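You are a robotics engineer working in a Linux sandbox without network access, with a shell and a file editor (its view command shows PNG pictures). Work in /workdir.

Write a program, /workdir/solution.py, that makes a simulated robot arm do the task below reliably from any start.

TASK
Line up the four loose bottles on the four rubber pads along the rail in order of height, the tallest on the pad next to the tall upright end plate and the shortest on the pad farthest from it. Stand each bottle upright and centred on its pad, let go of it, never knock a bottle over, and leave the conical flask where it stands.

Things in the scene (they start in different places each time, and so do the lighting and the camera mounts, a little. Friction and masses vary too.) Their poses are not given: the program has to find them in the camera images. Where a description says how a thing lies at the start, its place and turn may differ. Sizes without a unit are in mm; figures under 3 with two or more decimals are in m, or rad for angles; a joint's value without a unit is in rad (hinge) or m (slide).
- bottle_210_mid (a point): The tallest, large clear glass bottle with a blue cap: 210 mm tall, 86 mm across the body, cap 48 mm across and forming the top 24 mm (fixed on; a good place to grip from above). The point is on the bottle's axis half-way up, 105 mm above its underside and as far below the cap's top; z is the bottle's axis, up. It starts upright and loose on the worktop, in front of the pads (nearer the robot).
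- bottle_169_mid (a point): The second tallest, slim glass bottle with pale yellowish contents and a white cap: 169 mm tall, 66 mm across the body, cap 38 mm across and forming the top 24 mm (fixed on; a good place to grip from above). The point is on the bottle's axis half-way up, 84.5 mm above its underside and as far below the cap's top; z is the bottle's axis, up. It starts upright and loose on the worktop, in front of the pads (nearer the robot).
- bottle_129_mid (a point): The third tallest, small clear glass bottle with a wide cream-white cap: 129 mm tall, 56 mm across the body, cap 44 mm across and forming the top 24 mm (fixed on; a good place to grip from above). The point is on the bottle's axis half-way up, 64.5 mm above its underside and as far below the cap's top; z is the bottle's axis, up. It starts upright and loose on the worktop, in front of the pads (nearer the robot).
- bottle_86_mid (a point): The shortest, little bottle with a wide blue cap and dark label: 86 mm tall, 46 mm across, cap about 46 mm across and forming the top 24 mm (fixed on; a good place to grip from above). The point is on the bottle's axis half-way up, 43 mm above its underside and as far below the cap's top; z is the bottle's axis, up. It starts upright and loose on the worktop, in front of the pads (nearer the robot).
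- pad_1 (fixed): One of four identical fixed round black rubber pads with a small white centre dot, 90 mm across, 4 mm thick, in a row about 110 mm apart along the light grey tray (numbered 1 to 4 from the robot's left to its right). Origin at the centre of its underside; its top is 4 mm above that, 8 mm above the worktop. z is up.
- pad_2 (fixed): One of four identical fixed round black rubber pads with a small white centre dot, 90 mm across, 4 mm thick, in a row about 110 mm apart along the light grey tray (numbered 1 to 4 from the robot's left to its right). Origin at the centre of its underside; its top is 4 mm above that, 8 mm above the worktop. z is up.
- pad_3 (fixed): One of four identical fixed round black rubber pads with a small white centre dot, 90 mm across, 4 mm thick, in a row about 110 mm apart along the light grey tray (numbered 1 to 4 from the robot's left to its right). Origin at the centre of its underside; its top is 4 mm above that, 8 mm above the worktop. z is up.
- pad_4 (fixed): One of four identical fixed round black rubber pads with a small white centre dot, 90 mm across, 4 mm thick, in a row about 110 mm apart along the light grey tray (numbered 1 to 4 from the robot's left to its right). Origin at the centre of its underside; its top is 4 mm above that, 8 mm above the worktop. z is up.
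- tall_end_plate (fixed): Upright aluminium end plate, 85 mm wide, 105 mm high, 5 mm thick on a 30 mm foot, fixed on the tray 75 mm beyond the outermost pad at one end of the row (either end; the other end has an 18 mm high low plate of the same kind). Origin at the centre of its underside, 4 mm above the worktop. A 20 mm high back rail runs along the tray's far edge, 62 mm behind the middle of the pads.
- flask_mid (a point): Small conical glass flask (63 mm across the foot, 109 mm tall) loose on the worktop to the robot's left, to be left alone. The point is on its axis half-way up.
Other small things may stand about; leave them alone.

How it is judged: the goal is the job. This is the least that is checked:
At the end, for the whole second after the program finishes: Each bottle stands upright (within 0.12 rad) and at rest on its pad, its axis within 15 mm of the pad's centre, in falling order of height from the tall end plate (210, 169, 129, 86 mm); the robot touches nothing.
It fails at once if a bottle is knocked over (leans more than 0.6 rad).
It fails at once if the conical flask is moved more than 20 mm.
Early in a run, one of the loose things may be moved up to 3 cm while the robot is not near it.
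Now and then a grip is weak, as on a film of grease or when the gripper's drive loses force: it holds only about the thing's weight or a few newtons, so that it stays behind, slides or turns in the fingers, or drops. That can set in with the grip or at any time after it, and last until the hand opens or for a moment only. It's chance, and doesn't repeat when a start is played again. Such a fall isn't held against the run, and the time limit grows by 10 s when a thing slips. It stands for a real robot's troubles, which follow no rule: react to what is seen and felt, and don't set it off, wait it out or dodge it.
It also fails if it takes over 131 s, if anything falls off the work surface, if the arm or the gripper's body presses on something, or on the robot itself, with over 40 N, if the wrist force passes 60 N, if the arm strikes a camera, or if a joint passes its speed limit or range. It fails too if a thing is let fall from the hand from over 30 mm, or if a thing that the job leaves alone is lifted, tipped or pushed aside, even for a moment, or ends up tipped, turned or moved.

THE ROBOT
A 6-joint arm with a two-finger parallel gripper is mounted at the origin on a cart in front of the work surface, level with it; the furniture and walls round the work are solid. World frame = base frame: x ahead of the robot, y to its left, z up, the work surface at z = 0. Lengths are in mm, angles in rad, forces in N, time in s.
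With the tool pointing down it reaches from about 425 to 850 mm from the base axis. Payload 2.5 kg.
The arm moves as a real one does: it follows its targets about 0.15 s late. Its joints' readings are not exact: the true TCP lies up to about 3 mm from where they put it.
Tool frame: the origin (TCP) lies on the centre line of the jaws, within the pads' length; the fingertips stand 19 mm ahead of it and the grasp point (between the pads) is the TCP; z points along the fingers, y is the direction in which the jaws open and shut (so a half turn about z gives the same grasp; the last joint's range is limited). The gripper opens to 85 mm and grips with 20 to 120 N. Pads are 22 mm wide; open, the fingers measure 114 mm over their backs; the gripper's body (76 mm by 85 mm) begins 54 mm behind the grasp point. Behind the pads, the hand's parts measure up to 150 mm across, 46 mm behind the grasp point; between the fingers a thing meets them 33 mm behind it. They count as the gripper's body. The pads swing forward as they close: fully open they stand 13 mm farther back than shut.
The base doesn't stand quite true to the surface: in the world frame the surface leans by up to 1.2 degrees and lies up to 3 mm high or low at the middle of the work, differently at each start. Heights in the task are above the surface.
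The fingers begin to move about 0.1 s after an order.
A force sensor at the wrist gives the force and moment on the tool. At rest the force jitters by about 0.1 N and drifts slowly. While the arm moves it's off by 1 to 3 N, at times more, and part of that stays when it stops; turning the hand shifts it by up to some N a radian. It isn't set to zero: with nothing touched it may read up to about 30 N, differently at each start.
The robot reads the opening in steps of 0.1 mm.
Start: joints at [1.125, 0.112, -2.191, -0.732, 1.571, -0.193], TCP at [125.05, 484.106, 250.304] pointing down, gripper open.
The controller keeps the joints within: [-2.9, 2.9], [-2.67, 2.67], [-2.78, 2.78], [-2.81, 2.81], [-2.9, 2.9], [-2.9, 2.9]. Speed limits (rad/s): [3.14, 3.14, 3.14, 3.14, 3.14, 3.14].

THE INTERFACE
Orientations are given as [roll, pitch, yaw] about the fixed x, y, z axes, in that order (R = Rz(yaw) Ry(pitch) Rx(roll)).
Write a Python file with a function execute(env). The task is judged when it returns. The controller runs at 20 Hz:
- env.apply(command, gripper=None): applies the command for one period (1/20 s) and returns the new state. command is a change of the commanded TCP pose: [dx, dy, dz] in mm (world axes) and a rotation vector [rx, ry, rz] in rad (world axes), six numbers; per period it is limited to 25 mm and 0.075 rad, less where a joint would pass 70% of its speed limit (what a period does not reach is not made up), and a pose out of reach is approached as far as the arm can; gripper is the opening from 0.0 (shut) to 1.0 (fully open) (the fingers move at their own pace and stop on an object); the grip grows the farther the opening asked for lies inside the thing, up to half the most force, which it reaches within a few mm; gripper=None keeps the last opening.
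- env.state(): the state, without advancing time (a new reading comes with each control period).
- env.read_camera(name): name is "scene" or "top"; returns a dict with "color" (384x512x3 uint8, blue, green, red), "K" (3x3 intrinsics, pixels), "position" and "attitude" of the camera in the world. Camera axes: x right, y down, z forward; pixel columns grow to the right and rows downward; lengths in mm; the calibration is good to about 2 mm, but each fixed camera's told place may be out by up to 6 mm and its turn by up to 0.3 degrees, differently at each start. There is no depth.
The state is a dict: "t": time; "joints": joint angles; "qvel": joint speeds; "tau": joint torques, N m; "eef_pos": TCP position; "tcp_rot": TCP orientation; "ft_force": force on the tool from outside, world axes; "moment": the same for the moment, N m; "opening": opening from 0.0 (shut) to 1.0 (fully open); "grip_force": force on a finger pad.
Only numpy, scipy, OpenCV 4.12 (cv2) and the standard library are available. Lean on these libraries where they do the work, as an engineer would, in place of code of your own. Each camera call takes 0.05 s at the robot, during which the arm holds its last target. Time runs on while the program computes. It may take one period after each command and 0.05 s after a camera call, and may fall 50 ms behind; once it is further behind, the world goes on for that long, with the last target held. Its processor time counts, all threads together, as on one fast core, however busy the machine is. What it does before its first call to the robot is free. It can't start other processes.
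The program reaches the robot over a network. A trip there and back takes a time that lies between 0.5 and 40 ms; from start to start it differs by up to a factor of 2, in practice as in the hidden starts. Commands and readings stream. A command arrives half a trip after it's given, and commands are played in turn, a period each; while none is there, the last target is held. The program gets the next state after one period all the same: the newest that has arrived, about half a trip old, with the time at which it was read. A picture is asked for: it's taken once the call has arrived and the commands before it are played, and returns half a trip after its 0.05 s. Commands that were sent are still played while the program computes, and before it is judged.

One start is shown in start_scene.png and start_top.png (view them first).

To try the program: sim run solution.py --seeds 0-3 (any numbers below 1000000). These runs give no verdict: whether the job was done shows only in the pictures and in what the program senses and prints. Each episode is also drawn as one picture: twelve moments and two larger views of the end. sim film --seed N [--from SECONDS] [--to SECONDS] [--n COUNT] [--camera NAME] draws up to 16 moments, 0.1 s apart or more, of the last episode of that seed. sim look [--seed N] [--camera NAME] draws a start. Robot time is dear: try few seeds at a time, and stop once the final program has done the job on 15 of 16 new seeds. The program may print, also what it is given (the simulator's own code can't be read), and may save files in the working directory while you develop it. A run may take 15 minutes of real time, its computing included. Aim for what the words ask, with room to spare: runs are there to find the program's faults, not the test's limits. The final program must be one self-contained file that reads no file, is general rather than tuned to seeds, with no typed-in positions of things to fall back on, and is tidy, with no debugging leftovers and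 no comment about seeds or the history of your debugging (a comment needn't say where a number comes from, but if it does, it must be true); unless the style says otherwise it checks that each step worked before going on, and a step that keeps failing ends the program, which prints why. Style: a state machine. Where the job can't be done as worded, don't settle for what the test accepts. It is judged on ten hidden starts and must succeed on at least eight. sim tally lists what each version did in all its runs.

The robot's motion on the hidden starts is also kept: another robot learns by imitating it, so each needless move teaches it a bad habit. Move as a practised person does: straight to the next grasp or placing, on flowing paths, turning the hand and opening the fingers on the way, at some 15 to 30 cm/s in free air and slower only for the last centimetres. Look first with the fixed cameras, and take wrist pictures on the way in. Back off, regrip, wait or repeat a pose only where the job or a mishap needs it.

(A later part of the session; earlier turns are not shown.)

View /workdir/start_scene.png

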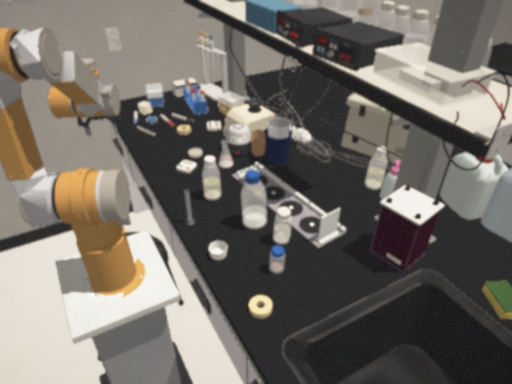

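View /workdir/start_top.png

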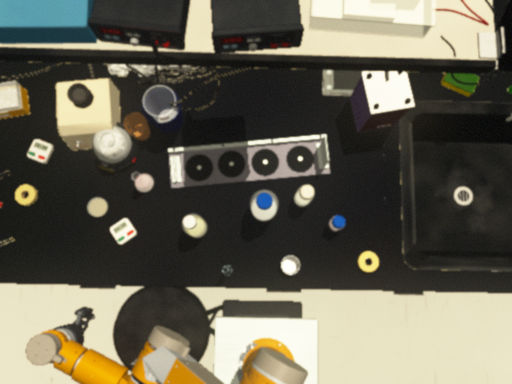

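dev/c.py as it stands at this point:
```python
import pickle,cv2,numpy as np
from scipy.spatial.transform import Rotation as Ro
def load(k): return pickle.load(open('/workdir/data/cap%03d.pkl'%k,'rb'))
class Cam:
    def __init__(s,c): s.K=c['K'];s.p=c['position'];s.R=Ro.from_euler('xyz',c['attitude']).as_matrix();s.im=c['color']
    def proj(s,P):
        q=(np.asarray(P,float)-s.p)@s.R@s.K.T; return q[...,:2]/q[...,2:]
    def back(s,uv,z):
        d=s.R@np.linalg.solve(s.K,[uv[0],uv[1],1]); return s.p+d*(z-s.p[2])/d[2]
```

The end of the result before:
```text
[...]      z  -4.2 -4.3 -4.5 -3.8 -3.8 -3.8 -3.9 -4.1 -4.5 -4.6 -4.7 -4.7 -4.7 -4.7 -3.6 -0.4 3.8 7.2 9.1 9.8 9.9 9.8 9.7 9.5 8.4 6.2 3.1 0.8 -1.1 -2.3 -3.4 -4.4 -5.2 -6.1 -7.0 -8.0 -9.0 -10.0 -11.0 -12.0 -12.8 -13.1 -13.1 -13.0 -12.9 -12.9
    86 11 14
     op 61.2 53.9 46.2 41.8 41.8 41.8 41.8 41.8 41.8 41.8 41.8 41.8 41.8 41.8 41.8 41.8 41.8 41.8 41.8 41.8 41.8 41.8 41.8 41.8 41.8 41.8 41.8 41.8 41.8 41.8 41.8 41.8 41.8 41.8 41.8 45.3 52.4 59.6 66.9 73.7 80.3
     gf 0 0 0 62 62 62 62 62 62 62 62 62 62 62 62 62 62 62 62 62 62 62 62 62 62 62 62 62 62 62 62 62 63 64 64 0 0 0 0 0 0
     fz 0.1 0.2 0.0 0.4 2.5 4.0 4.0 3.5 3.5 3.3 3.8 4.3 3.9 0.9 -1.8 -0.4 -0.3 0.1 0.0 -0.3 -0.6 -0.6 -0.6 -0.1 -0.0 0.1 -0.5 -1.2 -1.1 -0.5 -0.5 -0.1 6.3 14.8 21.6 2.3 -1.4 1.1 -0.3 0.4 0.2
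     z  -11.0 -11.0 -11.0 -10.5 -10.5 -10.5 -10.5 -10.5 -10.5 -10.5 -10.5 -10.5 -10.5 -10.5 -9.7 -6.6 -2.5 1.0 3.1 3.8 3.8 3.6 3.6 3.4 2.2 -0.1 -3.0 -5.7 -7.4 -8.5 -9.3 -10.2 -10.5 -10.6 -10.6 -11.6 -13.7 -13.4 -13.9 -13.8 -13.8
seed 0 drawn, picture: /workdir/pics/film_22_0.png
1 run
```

```bash
cd /workdir; cat > solution.py <<'E'
"""Line up four bottles on four pads, the tallest next to the tall end plate.

The two fixed cameras find the caps and the pads as discs of known size and height. Their mounting
errors and the lean of the worktop are estimated from things that both cameras see and from the
round cover on top of the robot's wrist. Each bottle is gripped by its cap, carried low round
whatever is in the way and lowered until the wrist feels the pad. Job, at the end of the file, is
the state machine. Lengths are in mm, angles in rad, forces in N.
"""
from dataclasses import dataclass
from itertools import product

import cv2
import numpy as np
from scipy import ndimage
from scipy.spatial import cKDTree
from scipy.spatial.transform import Rotation

cv2.setNumThreads(1)

# The robot
PERIOD = 0.05
START_TCP = (125.05, 484.106, 250.304)
FULL_OPENING = 85.0
MIN_REACH, MAX_REACH = 425.0, 850.0
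SHOULDER_OFFSET = 94.0          # the arm's plane passes this far beside the base axis
LAST_JOINT_RANGE = 2.7
COVER_HEIGHT, COVER_RADIUS = 261.0, 32.0    # the wrist's top cover, on the tool axis above the TCP
# The open hand as upright cylinders: offset along the jaws, radius, underside relative to the TCP.
HAND = ((-44, 17, -19), (44, 17, -19), (-55, 22, 10), (55, 22, 10), (0, 45, 33), (0, 57, 54))

# The tray
TRAY_TOP, PAD_TOP = 4.0, 8.0
PAD_RADIUS, DOT_RADIUS, PAD_PITCH = 45.0, 9.0, 110.0
PLATE_GAP, PLATE_WIDTH, TALL_PLATE, LOW_PLATE = 75.0, 85.0, 105.0, 18.0
RAIL_GAP, RAIL_HEIGHT = 62.0, 20.0
TRAY_HALF_WIDTH, TRAY_OVERHANG = 70.0, 105.0

# Handling
GRIP_DEPTH = 10.0               # the TCP below the cap's top
SQUEEZE = 16.0                  # the opening asked for lies this far inside the cap
FIRM_GRIP = 30.0
CARRY_HEIGHT = 38.0             # a bottle's underside above the worktop
HOVER = 55.0                    # the empty hand comes and goes this far straight above a grasp
FREE_SPEED, CARRY_SPEED, CREEP_SPEED = 280.0, 210.0, 22.0
ACCELERATION, TURN_SPEED = 700.0, 1.0
PLACE_TOLERANCE = 9.0
MAX_TRIES = 5

# The part of the worktop that is searched and mapped: the robot's working range.
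AREA_MIN, AREA_MAX = np.array([100.0, -650.0]), np.array([850.0, 750.0])


class Failure(Exception):
    """The job cannot go on."""


def unit(vector):
    return vector / max(np.linalg.norm(vector), 1e-9)


def smoothstep(u):
    u = np.clip(u, 0.0, 1.0)
    return u * u * (3 - 2 * u)


def heading(angle):
    return np.stack([np.cos(angle), np.sin(angle)], axis=-1)


# ---------------------------------------------------------------------------------------------
# Seeing
# ---------------------------------------------------------------------------------------------

@dataclass
class Sighting:
    """A point on a level plane as one camera places it, and how mounting errors would shift it."""
    xy: np.ndarray
    jacobian: np.ndarray
    noise: float


class View:
    """One picture with its camera's told pose."""

    def __init__(self, name, picture):
        self.name = name
        self.position = np.asarray(picture["position"], float)
        self.projection = picture["K"] @ Rotation.from_euler("xyz", picture["attitude"]).as_matrix().T
        blue, green, red = cv2.split(picture["color"].astype(np.float32))
        self.layers = {"white": (blue + green + red) / 3, "blue": blue - red, "cover": blue,
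                       "any": np.maximum(np.maximum(blue, green), red)}

    def project(self, points):
        pixels = (np.asarray(points) - self.position) @ self.projection.T
        return pixels[..., :2] / pixels[..., 2:]

    def sample(self, layer, points):
        pixels = self.project(points).astype(np.float32)
        return cv2.remap(self.layers[layer], pixels, None, cv2.INTER_CUBIC,
                         borderMode=cv2.BORDER_REPLICATE)

    def rectify(self, image, z, low, high, cell):
        """The image laid on the plane at height z; rows run along x and columns along y."""
        rows, columns = np.round((high - low) / cell).astype(int) + 1
        plane = np.column_stack([[0, cell, 0], [cell, 0, 0], np.r_[low, z] - self.position])
        return cv2.warpPerspective(image, self.projection @ plane, (columns, rows),
                                   flags=cv2.INTER_LINEAR | cv2.WARP_INVERSE_MAP)

    def sighting(self, xy, z, noise, on_worktop=True):
        ray = np.r_[xy, z] - self.position
        slide = ray[:2] / ray[2]
        onto_plane = np.column_stack([np.eye(2), -slide])
        jacobian = np.zeros((2, Calibration.SIZE))
        jacobian[:, Calibration.CAMERA[self.name]] = onto_plane @ np.hstack(
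            [np.eye(3), np.cross(np.eye(3), ray).T])
        if on_worktop:
            jacobian[:, Calibration.WORKTOP] = np.outer(slide, Calibration.worktop_terms(xy))
        return Sighting(np.array(xy, float), jacobian, noise)

    def fit_disc(self, layer, xy, z, radius):
        """Refine a bright disc's centre on its rim. Returns it and the share of the rim that fits."""
        spokes = heading(np.linspace(0, 2 * np.pi, 40, endpoint=False))
        offsets = np.linspace(-6, 6, 25)
        design = np.column_stack([spokes, np.ones(len(spokes))])
        for _ in range(2):
            flat = xy + spokes[:, None] * (radius + offsets)[None, :, None]
            profile = self.sample(layer, np.dstack([flat, np.full(flat.shape[:2], z)]))
            fall = -ndimage.gaussian_filter1d(profile, 2.0, axis=1, order=1, mode="nearest")
            edge = offsets[fall.argmax(axis=1)]
            strength = np.clip(fall.max(axis=1) / 2.0, 0.01, 1.0) * (np.abs(edge) < 5.5) + 1e-3
            weight = strength
            for _ in range(5):
                normal = design.T @ (design * weight[:, None]) + np.diag([0.1, 0.1, 8.0])
                step = np.linalg.solve(normal, design.T @ (weight * edge))
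                weight = strength / (1 + ((edge - design @ step) / 1.2) ** 2)
            xy = xy + step[:2]
        return xy, weight.mean()


class DiscMap:
    """How well a bright disc of a given radius and height fits each place in a region (up to 1)."""
    CELL = 2.5

    def __init__(self, view, layer, z, radius, low, high, least_level=None):
        self.low = low - radius - 10
        image = view.rectify(view.layers[layer], z, self.low, high + radius + 10, self.CELL)
        slope_u = cv2.Sobel(image, cv2.CV_32F, 1, 0, scale=1 / 8)
        slope_v = cv2.Sobel(image, cv2.CV_32F, 0, 1, scale=1 / 8)
        steepness = cv2.magnitude(slope_u, slope_v) + 5
        cells = radius / self.CELL
        size = int(cells) + 3
        v, u = np.mgrid[-size:size + 1, -size:size + 1].astype(np.float32)
        distance = np.hypot(u, v) + 1e-6
        rim = np.exp(-0.5 * ((distance - cells) / 0.6) ** 2)
        rim /= rim.sum() * distance
        self.score = -(cv2.filter2D(slope_u / steepness, -1, rim * u)
                       + cv2.filter2D(slope_v / steepness, -1, rim * v))
        if least_level is not None:
            self.score *= cv2.GaussianBlur(image, (0, 0), cells / 3) > least_level
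        border = np.ones(image.shape, bool)
        border[size:-size, size:-size] = False
        self.score[border] = 0

    def best_near(self, xy, reach):
        centre = np.round((xy - self.low) / self.CELL).astype(int)
        cells = round(reach / self.CELL)
        first = np.maximum(centre - cells, 0)
        window = self.score[first[0]:centre[0] + cells + 1, first[1]:centre[1] + cells + 1]
        if not window.size:
            return xy, 0.0
        index = np.unravel_index(window.argmax(), window.shape)
        return self.low + (first + index) * self.CELL, float(window[index])

    def peaks(self, least):
        """The local maxima above a score, the best first."""
        tops = (self.score >= cv2.dilate(self.score, np.ones((13, 13)))) & (self.score > least)
        found = [(self.low + index * self.CELL, float(self.score[tuple(index)]))
                 for index in np.argwhere(tops)]
        return sorted(found, key=lambda peak: -peak[1])


class Calibration:
    """A Kalman filter over each camera's shift and turn and the worktop's height and lean."""
    SIZE = 15
    CAMERA = {"top": slice(0, 6), "scene": slice(6, 12)}
    WORKTOP = slice(12, 15)
    WORK_CENTRE = np.array([550.0, 0.0])

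    def __init__(self):
        self.errors = np.zeros(self.SIZE)
        self.covariance = np.diag(np.square(([3.0] * 3 + [0.0025] * 3) * 2 + [2.5, 0.009, 0.009]))

    @classmethod
    def worktop_terms(cls, xy):
        return np.insert(xy - cls.WORK_CENTRE, 0, 1.0, axis=-1)

    def worktop(self, xy):
        return self.worktop_terms(xy) @ self.errors[self.WORKTOP]

    def lean(self):
        """The level part of the worktop's upward normal."""
        return -self.errors[self.WORKTOP][1:]

    def correct(self, sighting):
        return sighting.xy + sighting.jacobian @ self.errors

    def match(self, first, second):
        """Learn from two sightings of the same point, unless they are too far apart to be one."""
        gap = self.correct(second) - self.correct(first)
        jacobian = first.jacobian - second.jacobian
        information = np.linalg.inv(jacobian @ self.covariance @ jacobian.T
                                    + np.eye(2) * (first.noise ** 2 + second.noise ** 2))
        if gap @ information @ gap < 14:
            gain = self.covariance @ jacobian.T @ information
            self.errors = self.errors + gain @ gap
            self.covariance = self.covariance - gain @ jacobian @ self.covariance

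    def match_wrist(self, view, state):
        """Learn from where the wrist's cover shows in a picture from above."""
        tool_axis = Rotation.from_euler("xyz", state["tcp_rot"]).as_matrix()[:, 2]
        cover = state["eef_pos"] - COVER_HEIGHT * tool_axis
        xy, z = cover[:2], cover[2]
        rough, _ = DiscMap(view, "cover", z, COVER_RADIUS, xy - 15, xy + 15).best_near(xy, 15)
        seen, share = view.fit_disc("cover", rough, z, COVER_RADIUS)
        if share > 0.25:
            self.match(view.sighting(seen, z, 1.0 if share > 0.55 else 2.0, on_worktop=False),
                       Sighting(xy, np.zeros((2, self.SIZE)), 0.5))


@dataclass(eq=False)
class Bottle:
    height: float
    radius: float
    cap_radius: float
    colour: str
    pad: Sighting = None        # where it belongs
    cap: Sighting = None        # where its cap's top is
    support: float = 0.0        # the height of what it stands on
    placed: bool = False
    checked: bool = False       # seen since the hand last let go of it
    tries: int = 0

    def __str__(self):
        return f"the {self.height:.0f} mm bottle"

    @property
    def top(self):
        return self.support + self.height

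    def cap_map(self, view, low, high):
        least_level = {"blue": 50, "white": 175}[self.colour]
        return DiscMap(view, self.colour, self.top, self.cap_radius, low, high, least_level)

    def sight_cap(self, view, rough):
        xy, _ = view.fit_disc(self.colour, rough, self.top, self.cap_radius)
        return view.sighting(xy, self.top, 1.0 if view.name == "top" else 2.0)


class World:
    """What is known of the worktop. Heights are above its surface."""
    CELL = 5.0
    CLUTTER_HEIGHT = 150        # other things are looked for up to this height

    def __init__(self, top, scene, state):
        self.calibration = Calibration()
        self.calibration.match_wrist(top, state)
        self.bottles = [Bottle(210, 43, 24, "blue"), Bottle(169, 33, 19, "white"),
                        Bottle(129, 28, 22, "white"), Bottle(86, 23, 23, "blue")]
        self.pads = self.find_pads(top, scene)
        for bottle, pad in zip(self.bottles, self.pads):
            bottle.pad = pad
        for bottle in self.bottles:
            if not self.find_bottle(bottle, top, scene):
                raise Failure(f"{bottle} is not to be seen")
        self.clutter = self.find_clutter(top, scene)

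    def at(self, sighting):
        return self.calibration.correct(sighting)

    def foot(self, bottle):
        return self.at(bottle.cap) - self.calibration.lean() * bottle.height

    def cap_goal(self, bottle):
        return self.at(bottle.pad) + self.calibration.lean() * bottle.height

    def tray_axes(self):
        """The row's ends, the tall plate's first, its direction, and the direction to the rail."""
        first, last = self.at(self.pads[0]), self.at(self.pads[-1])
        along = unit(last - first)
        back = np.array([along[1], -along[0]])
        return first, last, along, back * np.sign(back @ first)

    def support_under(self, xy, radius):
        first, last, along, back = self.tray_axes()
        if any(np.linalg.norm(xy - self.at(pad)) < PAD_RADIUS for pad in self.pads):
            return PAD_TOP
        beyond = max((first - xy) @ along, (xy - last) @ along)
        on_tray = abs((xy - first) @ back) < TRAY_HALF_WIDTH and beyond < TRAY_OVERHANG
        return TRAY_TOP if on_tray else 0.0

    def find_pads(self, top, scene):
        """The four dark discs with a bright dot, in order from the tall end plate."""
        dots = DiscMap(top, "white", PAD_TOP, DOT_RADIUS, AREA_MIN, AREA_MAX)
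        rims = DiscMap(top, "white", PAD_TOP, PAD_RADIUS, AREA_MIN, AREA_MAX)
        rims.score *= -1
        found = sorted(dots.peaks(0.5), key=lambda dot: -rims.best_near(dot[0], 5)[1])[:4]
        centres = np.array(sorted((top.fit_disc("white", xy, PAD_TOP, DOT_RADIUS)[0]
                                   for xy, _ in found), key=lambda xy: xy[1]))
        if len(centres) < 4 or np.any(np.linalg.norm(
                np.diff(centres, axis=0) - PAD_PITCH * unit(centres[3] - centres[0]), axis=1) > 30):
            raise Failure("no row of four pads is to be seen")
        pads = [top.sighting(xy, PAD_TOP, 0.7) for xy in centres]
        for pad in pads:
            dots = DiscMap(scene, "white", PAD_TOP, DOT_RADIUS, pad.xy - 25, pad.xy + 25)
            rough, score = dots.best_near(pad.xy, 22)
            if score > 0.65:
                xy, _ = scene.fit_disc("white", rough, PAD_TOP, DOT_RADIUS)
                self.calibration.match(pad, scene.sighting(xy, PAD_TOP, 1.5))
        along = unit(centres[3] - centres[0])
        right = self.tall_plate_score(top, scene, centres[0], -along)
        left = self.tall_plate_score(top, scene, centres[3], along)
        if abs(right - left) < 0.05:
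            raise Failure("it is not clear at which end the tall plate stands")
        return pads if right > left else pads[::-1]

    @staticmethod
    def tall_plate_score(top, scene, end_pad, outward):
        """How well the outline of a tall plate beyond this end pad follows edges in the pictures."""
        across = np.array([outward[1], -outward[0]]) * PLATE_WIDTH / 2
        middle, high = end_pad + PLATE_GAP * outward, TRAY_TOP + TALL_PLATE
        corners = np.array([[*(middle - across), 45], [*(middle - across), high],
                            [*(middle + across), high], [*(middle + across), 45]])
        image = scene.layers["white"]
        slopes = np.dstack([cv2.Sobel(image, cv2.CV_32F, 1, 0), cv2.Sobel(image, cv2.CV_32F, 0, 1)]) / 8
        slopes /= np.linalg.norm(slopes, axis=2, keepdims=True) + 4
        shifts = np.array(list(product(np.arange(-4, 4.1, 0.5), repeat=2)))
        pixels = scene.project(corners)
        total = 0.0
        for start, end in zip(pixels[:-1], pixels[1:]):
            normal = unit(end - start)[::-1] * [1, -1]
            line = shifts[:, None] + np.linspace(start, end, 14)[1:-1]
            crossing = cv2.remap(slopes, line.astype(np.float32), None, cv2.INTER_LINEAR) @ normal
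            total = total + (crossing ** 2).mean(axis=1)
        return total.max() / 3

    def find_bottle(self, bottle, top, scene, low=AREA_MIN, high=AREA_MAX):
        """Search a region for a cap that both cameras show at this bottle's height."""
        others = [other for other in self.bottles if other is not bottle and other.cap is not None]
        best = None
        for xy, score in bottle.cap_map(top, low, high).peaks(0.65):
            if np.linalg.norm(xy) < MIN_REACH - 50 or any(
                    np.linalg.norm(xy - self.at(other.cap)) < 40 for other in others):
                continue
            expected = self.expect(scene, self.at(top.sighting(xy, bottle.top, 1)), bottle.top)
            oblique = bottle.cap_map(scene, expected - 20, expected + 20).best_near(expected, 15)
            if best is None or score + oblique[1] > best[0]:
                best = score + oblique[1], xy, oblique
        if best is None or best[0] < 1.1:
            return False
        _, xy, (oblique_xy, oblique_score) = best
        bottle.cap, bottle.checked = bottle.sight_cap(top, xy), True
        if oblique_score > 0.6:
            self.calibration.match(bottle.cap, bottle.sight_cap(scene, oblique_xy))
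        return True

    def expect(self, view, xy, z):
        """Where a camera would place the point that truly lies at xy."""
        return 2 * xy - self.at(view.sighting(xy, z, 1))

    def track(self, view, bottles):
        """Look for each bottle round its last known place; a hidden one keeps that place."""
        for bottle in bottles:
            known = self.at(bottle.cap)
            expected = self.expect(view, known, bottle.top)
            caps = bottle.cap_map(view, expected - 40, expected + 40)
            xy, score = caps.best_near(expected, 38)
            near_xy, near_score = caps.best_near(expected, 5)
            if score < near_score + 0.15:
                xy, score = near_xy, near_score
            if score < (0.74 if view.name == "top" else 0.66):
                continue
            seen = bottle.sight_cap(view, xy)
            moved = np.linalg.norm(self.at(seen) - known) > 6
            if moved and self.shows_another(view, seen, bottle):
                continue
            if view.name == "top" or moved or not bottle.checked:
                bottle.cap, bottle.checked = seen, True

    def shows_another(self, view, seen, bottle):
        """Whether a disc taken for this bottle's cap lies where the picture shows another's cap."""
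        pixel = view.project(np.r_[seen.xy, bottle.top])
        return any(np.linalg.norm(pixel - view.project(np.r_[self.at(other.cap), other.top])) < 8
                   for other in self.bottles if other is not bottle)

    def find_clutter(self, top, scene):
        """A height map of all else that stands out from the dark worktop in both pictures."""
        masks = []
        for view in (top, scene):
            image = cv2.blur(view.layers["any"], (3, 3))
            worktop = np.median(view.rectify(image, 0, AREA_MIN, AREA_MAX, 20))
            relief = cv2.morphologyEx(image, cv2.MORPH_TOPHAT, np.ones((31, 31)))
            masks.append(((relief > 25) | (image > worktop + 70)).astype(np.uint8))
        first, last, along, back = self.tray_axes()
        ring = heading(np.linspace(0, 2 * np.pi, 16, endpoint=False))
        side = np.array([[-1], [1]]) * back * (TRAY_HALF_WIDTH + 12)
        reach = along * (TRAY_OVERHANG + 12)
        solids = [(np.vstack([first - reach + side, last + reach + side]), TRAY_TOP + RAIL_HEIGHT),
                  (first - along * PLATE_GAP + ring * 55, TRAY_TOP + TALL_PLATE)]
        solids += [(self.foot(bottle) + ring * (bottle.radius + 9), bottle.height)
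                   for bottle in self.bottles]
        for outline, height in solids:
            corners = [np.r_[self.expect(top, xy, z), z] for xy in outline for z in (0, height)]
            cv2.fillConvexPoly(masks[0], cv2.convexHull(top.project(corners).round().astype(np.int32)), 0)
        masks[1] = cv2.dilate(masks[1], np.ones((3, 3)))
        heights = 0
        for z in range(0, self.CLUTTER_HEIGHT, 15):
            above, oblique = (view.rectify(mask, z, AREA_MIN, AREA_MAX, self.CELL)
                              for view, mask in zip((top, scene), masks))
            heights = np.maximum(heights, (above & oblique) * np.float32(z + 15))
        return heights

    def heights(self, without=None):
        """A height map of everything on the worktop."""
        heights = self.clutter.copy()
        first, last, along, back = self.tray_axes()
        across = back * PLATE_WIDTH / 2
        bars = [(first - along * PLATE_GAP + across, first - along * PLATE_GAP - across, 5, TALL_PLATE),
                (last + along * PLATE_GAP + across, last + along * PLATE_GAP - across, 8, LOW_PLATE),
                (first - along * TRAY_OVERHANG + back * RAIL_GAP,
                 last + along * TRAY_OVERHANG + back * RAIL_GAP, 6, RAIL_HEIGHT)]
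        bars = [(start, end, radius, TRAY_TOP + height) for start, end, radius, height in bars]
        for bottle in self.bottles:
            if bottle is not without:
                xy = self.at(bottle.cap)
                bars += [(xy, xy, bottle.radius, bottle.top - 25), (xy, xy, bottle.cap_radius, bottle.top)]
        for start, end, radius, height in bars:
            low, high = (np.clip((corner - AREA_MIN) / self.CELL, 0, heights.shape).astype(int)
                         for corner in (np.minimum(start, end) - radius, np.maximum(start, end) + radius + 10))
            window = np.s_[low[0]:high[0], low[1]:high[1]]
            offset = np.moveaxis(np.mgrid[window], 0, -1) * self.CELL + AREA_MIN - start
            axis = unit(end - start)
            nearest = np.clip(offset @ axis, 0, np.linalg.norm(end - start))[..., None] * axis
            inside = np.linalg.norm(offset - nearest, axis=-1) <= radius + 1
            heights[window] = np.maximum(heights[window], inside * height)
        return heights


# ---------------------------------------------------------------------------------------------
# Planning. A pose is (x, y, height above the worktop, yaw) of the TCP, the tool pointing down.
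# ---------------------------------------------------------------------------------------------

class Planner:
    """Chooses hand turns and curves that keep the hand and its load clear of a height map."""
    LEVEL, HEADROOM = 10.0, 12.0
    AMPLE, TIGHT = 35.0, 10.0       # sideways clearances

    def __init__(self, world, without=None):
        self.world = world
        heights = world.heights(without)
        self.room = np.stack([
            cv2.distanceTransform((heights <= z).astype(np.uint8), cv2.DIST_L2, 5) * world.CELL
            for z in np.arange(0, 240, self.LEVEL)])

    def clearance(self, poses, load=None):
        """The sideways room left round the hand, and the bottle in it, at each pose."""
        parts = HAND + (((0, load.radius, GRIP_DEPTH - load.height),) if load else ())
        jaws = heading(poses[..., 3] - np.pi / 2)
        room = np.inf
        for offset, radius, underside in parts:
            cell = (poses[..., :2] + offset * jaws - AREA_MIN) / self.world.CELL + 0.5
            level = (poses[..., 2] + underside - self.HEADROOM) / self.LEVEL
            index = [part.astype(int) for part in (level, cell[..., 0], cell[..., 1])]
            flat = np.ravel_multi_index(index, self.room.shape, mode="clip")
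            room = np.minimum(room, self.room.take(flat) - radius)
        return room

    def turn_for(self, point, yaw):
        """The pose at a point that turns the hand least from yaw and leaves it room."""
        turns = np.linspace(-np.pi, np.pi, 37)
        poses = np.column_stack([np.tile(point, (len(turns), 1)), yaw + turns])
        base = np.arctan2(point[1], point[0]) - np.arcsin(SHOULDER_OFFSET / np.hypot(*point[:2]))
        cost = (np.abs(turns) + np.maximum(self.AMPLE - self.clearance(poses), 0) ** 2 / 150
                + 100 * (np.abs(base - poses[:, 3]) > LAST_JOINT_RANGE))
        return poses[cost.argmin()]

    def route(self, start, goal, levels, bends, load=None):
        """The best cubic curve from above start to above goal, as a line of poses, and its cost.

        levels lists the heights at which it may begin and end; bends the angles to the straight
        line at which it may leave and arrive.
        """
        span = goal[:2] - start[:2]
        handles = np.vstack([heading(np.arctan2(span[1], span[0]) + np.asarray(bends))
                             * np.linalg.norm(span) * share for share in (1 / 3, 0.6)])
        leave, arrive = (np.array(side) for side in zip(*product(handles, repeat=2)))

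        def curves(count, leave, arrive, level):
            u = np.linspace(0, 1, count)[:, None]
            xy = ((1 - u) ** 3 * start[:2] + 3 * u * (1 - u) ** 2 * (start[:2] + leave[:, None])
                  + 3 * u * u * (1 - u) * (goal[:2] - arrive[:, None]) + u ** 3 * goal[:2])
            rest = np.hstack([level[0] + u * (level[1] - level[0]),
                              start[3] + smoothstep(u) * (goal[3] - start[3])])
            return np.dstack([xy, np.broadcast_to(rest, xy.shape)])

        xy = curves(26, leave, arrive, levels[0])[..., :2]
        steps = np.diff(xy, axis=1)
        lengths = np.linalg.norm(steps, axis=2)
        winding = np.abs(np.diff(np.unwrap(np.arctan2(steps[..., 1], steps[..., 0])))).sum(axis=1)
        reach, depth = np.linalg.norm(xy, axis=2), self.behind_row(xy)
        straying = (np.maximum(np.minimum(reach[:, [0, -1]].min(), MIN_REACH) - 3 - reach.min(axis=1), 0)
                    + np.maximum(depth.max(axis=1) - max(depth[:, [0, -1]].max(), 0) - 10, 0))
        shape_cost = lengths.sum(axis=1) + 15 * winding + 50 * straying
        best_cost, best = np.inf, None
        for level in levels:
            climb = abs(level[0] - start[2]) + abs(level[1] - level[0]) + abs(level[1] - goal[2])
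            base_cost = shape_cost + climb * (3 if load else 1)
            open_ = np.flatnonzero(base_cost < best_cost)
            if not len(open_):
                continue
            room = self.clearance(curves(26, leave[open_], arrive[open_], level), load)
            needed = np.minimum(np.maximum(room[:, [0, -1]].min(axis=1) - 2, 3), self.TIGHT)
            crowding = (np.maximum(1 - room[:, 1:] / self.AMPLE, 0) ** 2 * lengths[open_]).sum(axis=1)
            cost = base_cost[open_] + 5 * crowding + 1e4 * (room.min(axis=1) < needed)
            if cost.min() < best_cost:
                pick = open_[[cost.argmin()]]
                best_cost, best = cost.min(), curves(60, leave[pick], arrive[pick], level)[0]
        return np.vstack([start, best, goal]), best_cost

    def behind_row(self, xy):
        first, _, _, back = self.world.tray_axes()
        return (xy - first) @ back

    def free_route(self, start, goal, rise, drop):
        """For the empty hand: rise, pass over things, and come straight down."""
        extras = (0, 25, 50, 85, 130, 180)
        levels = [(start[2] + rise + first, goal[2] + drop + second)
                  for first, second in sorted(product(extras, repeat=2), key=sum)]
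        return self.route(start, goal, levels, (-0.8, -0.55, -0.35, -0.17, 0, 0.17, 0.35, 0.55, 0.8))

    def carry_route(self, start, goal, bottle):
        """For a bottle: round things, just above the worktop, and over them only if it must be."""
        low = bottle.height - GRIP_DEPTH + CARRY_HEIGHT
        levels = [(low + extra,) * 2 for extra in (0, 25, 85, 120, 160, 205)]
        bends = (-1.9, -1.4, -1.0, -0.7, -0.4, -0.2, 0, 0.2, 0.4, 0.7, 1.0, 1.4, 1.9)
        return self.route(start, goal, levels, bends, bottle)


def approach_speed(distance):
    """The speed at a distance from a place where contact is expected."""
    distance = np.maximum(distance - 2, 0)
    return CREEP_SPEED + 1.7 * distance + 0.025 * distance ** 2


def timed(line, speed, gentle_end=True, rounding=45):
    """One pose for each period along a line of poses, with its corners rounded off."""
    def arc_length(poses):
        steps = np.diff(poses, axis=0) * [1, 1, 1, 20]
        return np.r_[0, np.cumsum(np.linalg.norm(steps, axis=1) + 1e-6)]

    def resample(poses, old, new):
        return np.column_stack([np.interp(new, old, column) for column in poses.T])

    length = arc_length(line)
    poses = resample(line, length, np.linspace(0, length[-1], int(length[-1]) + 3))
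    pad = rounding // 2
    poses = np.pad(poses, ((pad, pad), (0, 0)), mode="reflect", reflect_type="odd")
    poses = ndimage.uniform_filter1d(poses, 2 * pad + 1, axis=0)[pad:-pad]
    length = arc_length(poses)
    slope = np.gradient(poses, length, axis=0)
    curvature = np.linalg.norm(np.gradient(slope[:, :3], length, axis=0), axis=1)
    limit = np.minimum.reduce([np.full(len(poses), speed),
                               np.sqrt(ACCELERATION / (curvature + 1e-6)),
                               TURN_SPEED / (np.abs(slope[:, 3]) + 1e-9)])
    if gentle_end:
        limit = np.minimum(limit, approach_speed(length[-1] - length))
    limit[[0, -1]] = 10.0, CREEP_SPEED
    gain = 2 * ACCELERATION * length
    squared = np.minimum.accumulate(limit ** 2 - gain) + gain
    squared = np.minimum.accumulate((squared + gain)[::-1])[::-1] - gain
    speeds = np.sqrt(squared)
    times = np.r_[0, np.cumsum(2 * np.diff(length) / (speeds[1:] + speeds[:-1]))]
    return resample(poses, times, np.linspace(0, times[-1], int(times[-1] / PERIOD) + 2))[1:]


# ---------------------------------------------------------------------------------------------
# Acting
# ---------------------------------------------------------------------------------------------

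class Arm:
    """Keeps the commanded pose and sends its changes. The tool stays square to the worktop."""

    def __init__(self, env):
        self.env = env
        self.state = env.state()
        self.position = np.array(START_TCP)
        self.yaw = self.state["tcp_rot"][2]
        self.rotation = Rotation.from_euler("xyz", [np.pi, 0, self.yaw])
        self.calibration = Calibration()
        self.forces = [self.state["ft_force"]]

    @property
    def pose(self):
        return self.pose_at(self.position)

    @property
    def measured_pose(self):
        return self.pose_at(self.state["eef_pos"])

    @property
    def opening(self):
        return self.state["opening"] * FULL_OPENING

    def pose_at(self, position):
        return np.r_[position[:2], position[2] - self.calibration.worktop(position[:2]), self.yaw]

    def step(self, pose):
        target = pose[:3] + [0, 0, self.calibration.worktop(pose[:2])]
        move = target - self.position
        move = unit(move) * min(np.linalg.norm(move), 24.0)
        lean = self.calibration.lean()
        rotation = (Rotation.from_rotvec([-lean[1], lean[0], 0])
                    * Rotation.from_euler("xyz", [np.pi, 0, pose[3]]))
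        turn = (rotation * self.rotation.inv()).as_rotvec()
        turn[:2] = np.clip(turn[:2], -0.002, 0.002)
        turn[2] = np.clip(turn[2], -0.07, 0.07)
        self.position, self.yaw = self.position + move, pose[3]
        self.rotation = Rotation.from_rotvec(turn) * self.rotation
        self.send(np.r_[move, turn])

    def hold(self, opening=None):
        self.send(np.zeros(6), None if opening is None else opening / FULL_OPENING)

    def send(self, command, gripper=None):
        self.state = self.env.apply(command, gripper)
        self.forces.append(self.state["ft_force"])

    def look(self, name):
        view = View(name, self.env.read_camera(name))
        self.state = self.env.state()
        return view

    def push(self):
        """The force on the tool beyond what it was a moment ago."""
        return self.forces[-1] - np.median(self.forces[-9:-1], axis=0)

    def yield_to_contact(self):
        """Take back the part of the descent that the arm has been told but has not yet made."""
        pose = self.pose
        pose[2] = self.measured_pose[2] - 0.5
        self.step(pose)

    def brake(self, path):
        """Come to rest smoothly along what is left of a path."""
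        line = np.vstack([self.pose, path])
        for progress in np.cumsum([0.75, 0.5, 0.25]):
            self.step(np.array([np.interp(progress, np.arange(len(line)), column) for column in line.T]))


class Job:
    """The state machine. Each state is a method that returns the next state, or None at the end."""

    def __init__(self, env):
        self.arm = Arm(env)
        self.world = None
        self.bottle = None          # the bottle being dealt with
        self.held_at = None         # the opening with its cap firmly held
        self.surveys = 0
        self.stand_backs = 0

    def run(self):
        state = self.survey
        while state is not None:
            state = state()

    def survey(self):
        """Find the pads, the tall plate, the bottles and all else on the worktop."""
        arm = self.arm
        scene, top = arm.look("scene"), arm.look("top")
        try:
            self.world = World(top, scene, arm.state)
        except Failure:
            self.surveys += 1
            if self.surveys == MAX_TRIES:
                raise
            return self.survey
        arm.calibration = self.world.calibration
        return self.choose

    def choose(self):
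        """Take the tallest bottle that is not on its pad: the hand then passes above the rest."""
        for bottle in self.world.bottles:
            off = np.linalg.norm(self.world.at(bottle.cap) - self.world.cap_goal(bottle))
            if bottle.placed and off > PLACE_TOLERANCE:
                print(f"{bottle} stands {off:.0f} mm off its pad's centre")
                bottle.placed = False
        waiting = [bottle for bottle in self.world.bottles if not bottle.placed]
        if not waiting:
            return self.finish
        self.bottle = waiting[0]
        return self.reach

    def count_try(self, trouble):
        print(f"{self.bottle}: {trouble} (t = {self.arm.state['t']:.1f} s)")
        self.bottle.tries += 1
        if self.bottle.tries == MAX_TRIES:
            raise Failure(f"{self.bottle} could not be handled in {MAX_TRIES} tries; last, {trouble}")

    def grasp_point(self):
        return np.r_[self.world.at(self.bottle.cap), self.bottle.top - GRIP_DEPTH]

    def rise_needed(self):
        """How far the hand must go straight up to be well above any cap between its fingers."""
        pose = self.arm.pose
        tops = [bottle.top for bottle in self.world.bottles
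                if np.linalg.norm(self.world.at(bottle.cap) - pose[:2]) < 70]
        return max([top - GRIP_DEPTH + HOVER - pose[2] for top in tops] + [0])

    def reach(self):
        """Bring the open hand down round the cap, with a last look on the way in."""
        arm, world, bottle = self.arm, self.world, self.bottle
        round_it = Planner(world, without=bottle)
        goal = round_it.turn_for(self.grasp_point(), arm.yaw)
        line, cost = Planner(world).free_route(arm.pose, goal, self.rise_needed(), HOVER)
        if cost > 1e4 or not MIN_REACH - 40 < np.hypot(*goal[:2]) < MAX_REACH:
            raise Failure(f"the hand has no way to {bottle}")
        path = timed(line, FREE_SPEED)
        looked = False
        while len(path):
            if not looked and len(path) > 3 and np.linalg.norm(path[0, :2] - goal[:2]) < 150:
                looked = True
                arm.step((path[0] + path[1]) / 2)       # half a period ahead, to bridge the picture
                world.track(arm.look("scene"), [bottle])
                shift = np.r_[self.grasp_point()[:2] - goal[:2], 0, 0]
                path, goal = path[2:], goal + shift
                if np.linalg.norm(shift) > 6:
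                    print(f"{bottle} has moved {np.linalg.norm(shift):.0f} mm")
                    if round_it.clearance(goal) < Planner.TIGHT:
                        arm.brake(path)
                        self.count_try("the grasp has to be planned again")
                        return self.reach
                above = max(np.sum(path[:, 2] > goal[2] + 0.6 * HOVER), 4)
                path = path + smoothstep(np.arange(1, len(path) + 1) / above)[:, None] * shift
            arm.step(path[0])
            path = path[1:]
            if np.linalg.norm(arm.push()) > 10:
                arm.yield_to_contact()
                self.count_try("the hand touched something on the way in")
                return self.stand_back
        return self.grip

    def watch(self, name):
        """While the arm stands still, check on the other bottles and refine the calibration."""
        view = self.arm.look(name)
        if name == "top":
            self.world.calibration.match_wrist(view, self.arm.state)
        self.world.track(view, [bottle for bottle in self.world.bottles if bottle is not self.bottle])

    def grip(self):
        """Close on the cap and check that it is held firmly."""
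        arm, width = self.arm, 2 * self.bottle.cap_radius
        arm.hold(width - SQUEEZE)
        arm.hold()
        self.watch("scene")
        arm.hold()
        arm.hold()
        self.watch("top")
        for _ in range(14):
            before = arm.opening
            arm.hold()
            if arm.state["grip_force"] > FIRM_GRIP and abs(arm.opening - before) < 0.35:
                break
        if not width - 10 < arm.opening < width + 8:
            self.count_try(f"the fingers closed to {arm.opening:.0f} mm, which is not its cap")
            return self.let_go
        if arm.state["grip_force"] < FIRM_GRIP:
            self.count_try("the grip is weak")
            self.open_hand()
            return self.grip
        self.held_at = arm.opening
        return self.carry

    def slipping(self):
        return self.arm.state["grip_force"] < FIRM_GRIP / 2 or abs(self.arm.opening - self.held_at) > 2.0

    def carry(self):
        """Take the bottle to its pad and lower it until the pad is felt."""
        arm, world, bottle = self.arm, self.world, self.bottle
        planner = Planner(world, without=bottle)
        start = arm.pose
        off_centre = world.at(bottle.cap) - start[:2]
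        goal = planner.turn_for(np.r_[world.cap_goal(bottle), start[2] + PAD_TOP - bottle.support], arm.yaw)
        # The jaws centre the cap between them, but not along the width of their pads.
        goal[:2] -= np.clip(off_centre @ heading(start[3]), -6, 6) * heading(goal[3])
        line, cost = planner.carry_route(start, goal, bottle)
        if cost > 1e4:
            self.open_hand()
            raise Failure(f"there is no way to carry {bottle} to its pad")
        path = timed(line, CARRY_SPEED)
        creep = np.outer(np.arange(1, 11) * CREEP_SPEED * PERIOD, [0, 0, -1, 0])
        path = np.vstack([path, goal + creep])
        for index, pose in enumerate(path):
            arm.step(pose)
            landing = np.linalg.norm(pose[:2] - goal[:2]) < 3 and pose[2] < line[-2, 2] - 10 and index > 8
            if landing and arm.push()[2] > (4.0 if pose[2] < goal[2] + 8 else 7.0):
                arm.yield_to_contact()
                return self.release
            if self.slipping():
                if landing:
                    return self.land_slipped
                arm.brake(path[index + 1:])
                self.count_try("it slipped")
                return self.set_down
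            if index > 10 and np.linalg.norm(arm.push()) > 20:
                arm.brake(path[index + 1:])
                self.count_try("it met something on the way")
                return self.set_down
        self.count_try("the pad was not felt")
        return self.let_go

    def lower(self):
        """Lower a bottle that may have slid in the fingers; False if it has left them."""
        arm, bottle = self.arm, self.bottle
        pose = arm.pose
        floor = self.world.support_under(pose[:2], bottle.radius) + bottle.height - GRIP_DEPTH
        while pose[2] > floor - 2:
            if arm.opening < 2 * bottle.cap_radius - SQUEEZE + 3:
                return False
            pose[2] -= PERIOD * max(45.0, min(3 * (pose[2] - floor - 25), 150.0))
            arm.step(pose)
            if arm.push()[2] > 5:
                arm.yield_to_contact()
                break
        return True

    def land_slipped(self):
        """The grip gave way just above the pad: finish the descent, then see how the bottle stands."""
        self.count_try("it slipped above its pad")
        return self.release if self.lower() else self.let_go

    def set_down(self):
        """Stand a slipping bottle down where it is."""
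        self.lower()
        return self.let_go

    def open_hand(self):
        arm = self.arm
        clear = min(max(arm.opening, 2 * self.bottle.cap_radius) + 14, FULL_OPENING - 1)
        for _ in range(30):
            arm.hold(FULL_OPENING)
            if arm.opening > clear:
                return
        raise Failure("the hand does not open")

    def leave_bottle(self):
        """Note that the bottle was left under the hand and has yet to be seen there."""
        bottle, xy = self.bottle, self.arm.measured_pose[:2]
        bottle.cap = Sighting(xy, np.zeros((2, Calibration.SIZE)), 3.0)
        bottle.support = self.world.support_under(xy, bottle.radius)
        bottle.checked = False

    def release(self):
        """Open the hand with the bottle standing on its pad."""
        self.arm.hold(FULL_OPENING)
        self.leave_bottle()
        self.watch("scene")
        self.watch("top")
        self.open_hand()
        self.bottle.placed = True
        return self.choose

    def let_go(self):
        """Open the hand after a mishap."""
        self.leave_bottle()
        self.open_hand()
        return self.stand_back

    def travel(self, line):
        for pose in timed(line, FREE_SPEED, gentle_end=False):
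            self.arm.step(pose)
            if np.linalg.norm(self.arm.push()) > 20:
                raise Failure("the hand met something while it withdrew")

    def stand_back(self):
        """Swing the arm out of both cameras' way and find the bottle again."""
        arm, world, bottle = self.arm, self.world, self.bottle
        xy = world.at(bottle.cap)
        self.stand_backs += 1
        if self.stand_backs > 3 * MAX_TRIES:
            raise Failure("the bottles keep getting lost")
        for swing in (0.55, 0.85):
            aside = heading(np.arctan2(xy[1], xy[0]) + swing) * 470
            planner = Planner(world)
            goal = planner.turn_for(np.r_[aside, 260], arm.yaw)
            self.travel(planner.free_route(arm.pose, goal, self.rise_needed() + 10, 0)[0])
            arm.hold()
            arm.hold()
            scene, top = arm.look("scene"), arm.look("top")
            if world.find_bottle(bottle, top, scene, xy - 130, xy + 130):
                support = world.support_under(world.foot(bottle), bottle.radius)
                if support != bottle.support:
                    bottle.support = support
                    world.find_bottle(bottle, top, scene, xy - 130, xy + 130)
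                world.track(top, [other for other in world.bottles if other is not bottle])
                off = np.linalg.norm(world.at(bottle.cap) - world.cap_goal(bottle))
                bottle.placed = off < PLACE_TOLERANCE
                return self.choose
        raise Failure(f"{bottle} is not to be seen standing; it may have fallen over")

    def finish(self):
        """Lift the hand clear and make sure that every bottle has been seen on its pad."""
        arm, world = self.arm, self.world
        if self.rise_needed() > 0:
            self.travel(np.array([arm.pose, arm.pose + [0, 0, self.rise_needed() + 45, 0]]))
            arm.hold()
            arm.hold()
            world.track(arm.look("scene"), world.bottles)
            return self.choose
        for bottle in world.bottles:
            if not bottle.checked:
                self.bottle = bottle
                return self.stand_back
        offsets = [np.linalg.norm(world.at(bottle.cap) - world.cap_goal(bottle)) for bottle in world.bottles]
        print("done; the bottles are seen", ", ".join(f"{off:.1f}" for off in offsets), "mm off centre")
        return None


def execute(env):
    try:
        Job(env).run()
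    except Failure as failure:
        print("stopped:", failure)
E
cd dev; cat > off.py <<'E'
import sys,time; sys.path.insert(0,'/workdir')
from c import load,pickle,cv2,np
import solution as S
truth='LLRLRRLLLRRRRLLLRLRL'
om=S.Calibration.match; res=[]
def m(s,a,b):
    res.append((a,b)); om(s,a,b)
S.Calibration.match=m
ot=S.World.tall_plate_score; ts=[]
def t(*a): ts.append(ot(*a)); return ts[-1]
S.World.tall_plate_score=staticmethod(t)
ims=[]
for k in range(20):
    d=load(k);res.clear()
    t0=time.process_time();w=S.World(S.View('top',d['top'][0]),S.View('scene',d['scene'][0]),d['state']);t1=time.process_time()-t0
    print(k,truth[k],'L' if w.pads[0].xy[1]>w.pads[3].xy[1] else 'R',np.round(ts[-2:],2),'%.2fs'%t1,'res',*['%.1f'%np.linalg.norm(w.at(a)-w.at(b)) for a,b in res],'tab',(w.calibration.errors[12:]*[1,57,57]).round(1),'corr',(w.at(w.pads[0])-w.pads[0].xy).round(1))
    im=cv2.cvtColor(w.heights().clip(0,255).astype('u1'),8); im=cv2.resize(im,None,fx=2,fy=2,interpolation=0)
    pose=np.r_[S.START_TCP,1.318];o=''
    for b in w.bottles:
        t0=time.process_time()
        P=S.Planner(w,b);g=P.turn_for(np.r_[w.at(b.cap),b.top-10],pose[3])
        l,c=S.Planner(w).free_route(pose,g,0 if b.height==210 else 55,55);p1=S.timed(l,280);t1=time.process_time()
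        g2=P.turn_for(np.r_[w.cap_goal(b),g[2]+8],g[3]);l2,c2=P.carry_route(g,g2,b);p2=S.timed(l2,210);t2=time.process_time()
        o+=' | y%.1f/%.1f cl%.0f lift%.0f room%.0f %.1f+%.1fs %d+%dms'%(g[3],g2[3],min(99,P.clearance(g)),l2[5,2]-g[2],P.clearance(l2[1:-1],b).min(),len(p1)/20,len(p2)/20,1e3*(t1-t0),1e3*(t2-t1))+(' BAD' if max(c,c2)>1e4 else '')
        for L,col in((l,(255,128,0)),(l2,(0,255,0) if l2[5,2]-g[2]<45 else (0,0,255))): cv2.polylines(im,[(((L[:,:2]-S.AREA_MIN)/2.5)[:,::-1]).astype('i4')],False,col)
        b.cap=S.Sighting(g2[:2],np.zeros((2,15)),1);b.support=8;pose=g2
    print('   ',o)
    ims.append(im[::-1,::-1][:280,40:520])
cv2.imwrite('../pics/t.png',np.vstack([np.hstack(ims[i:i+4]) for i in range(0,20,4)]))
E
python3 off.py
```

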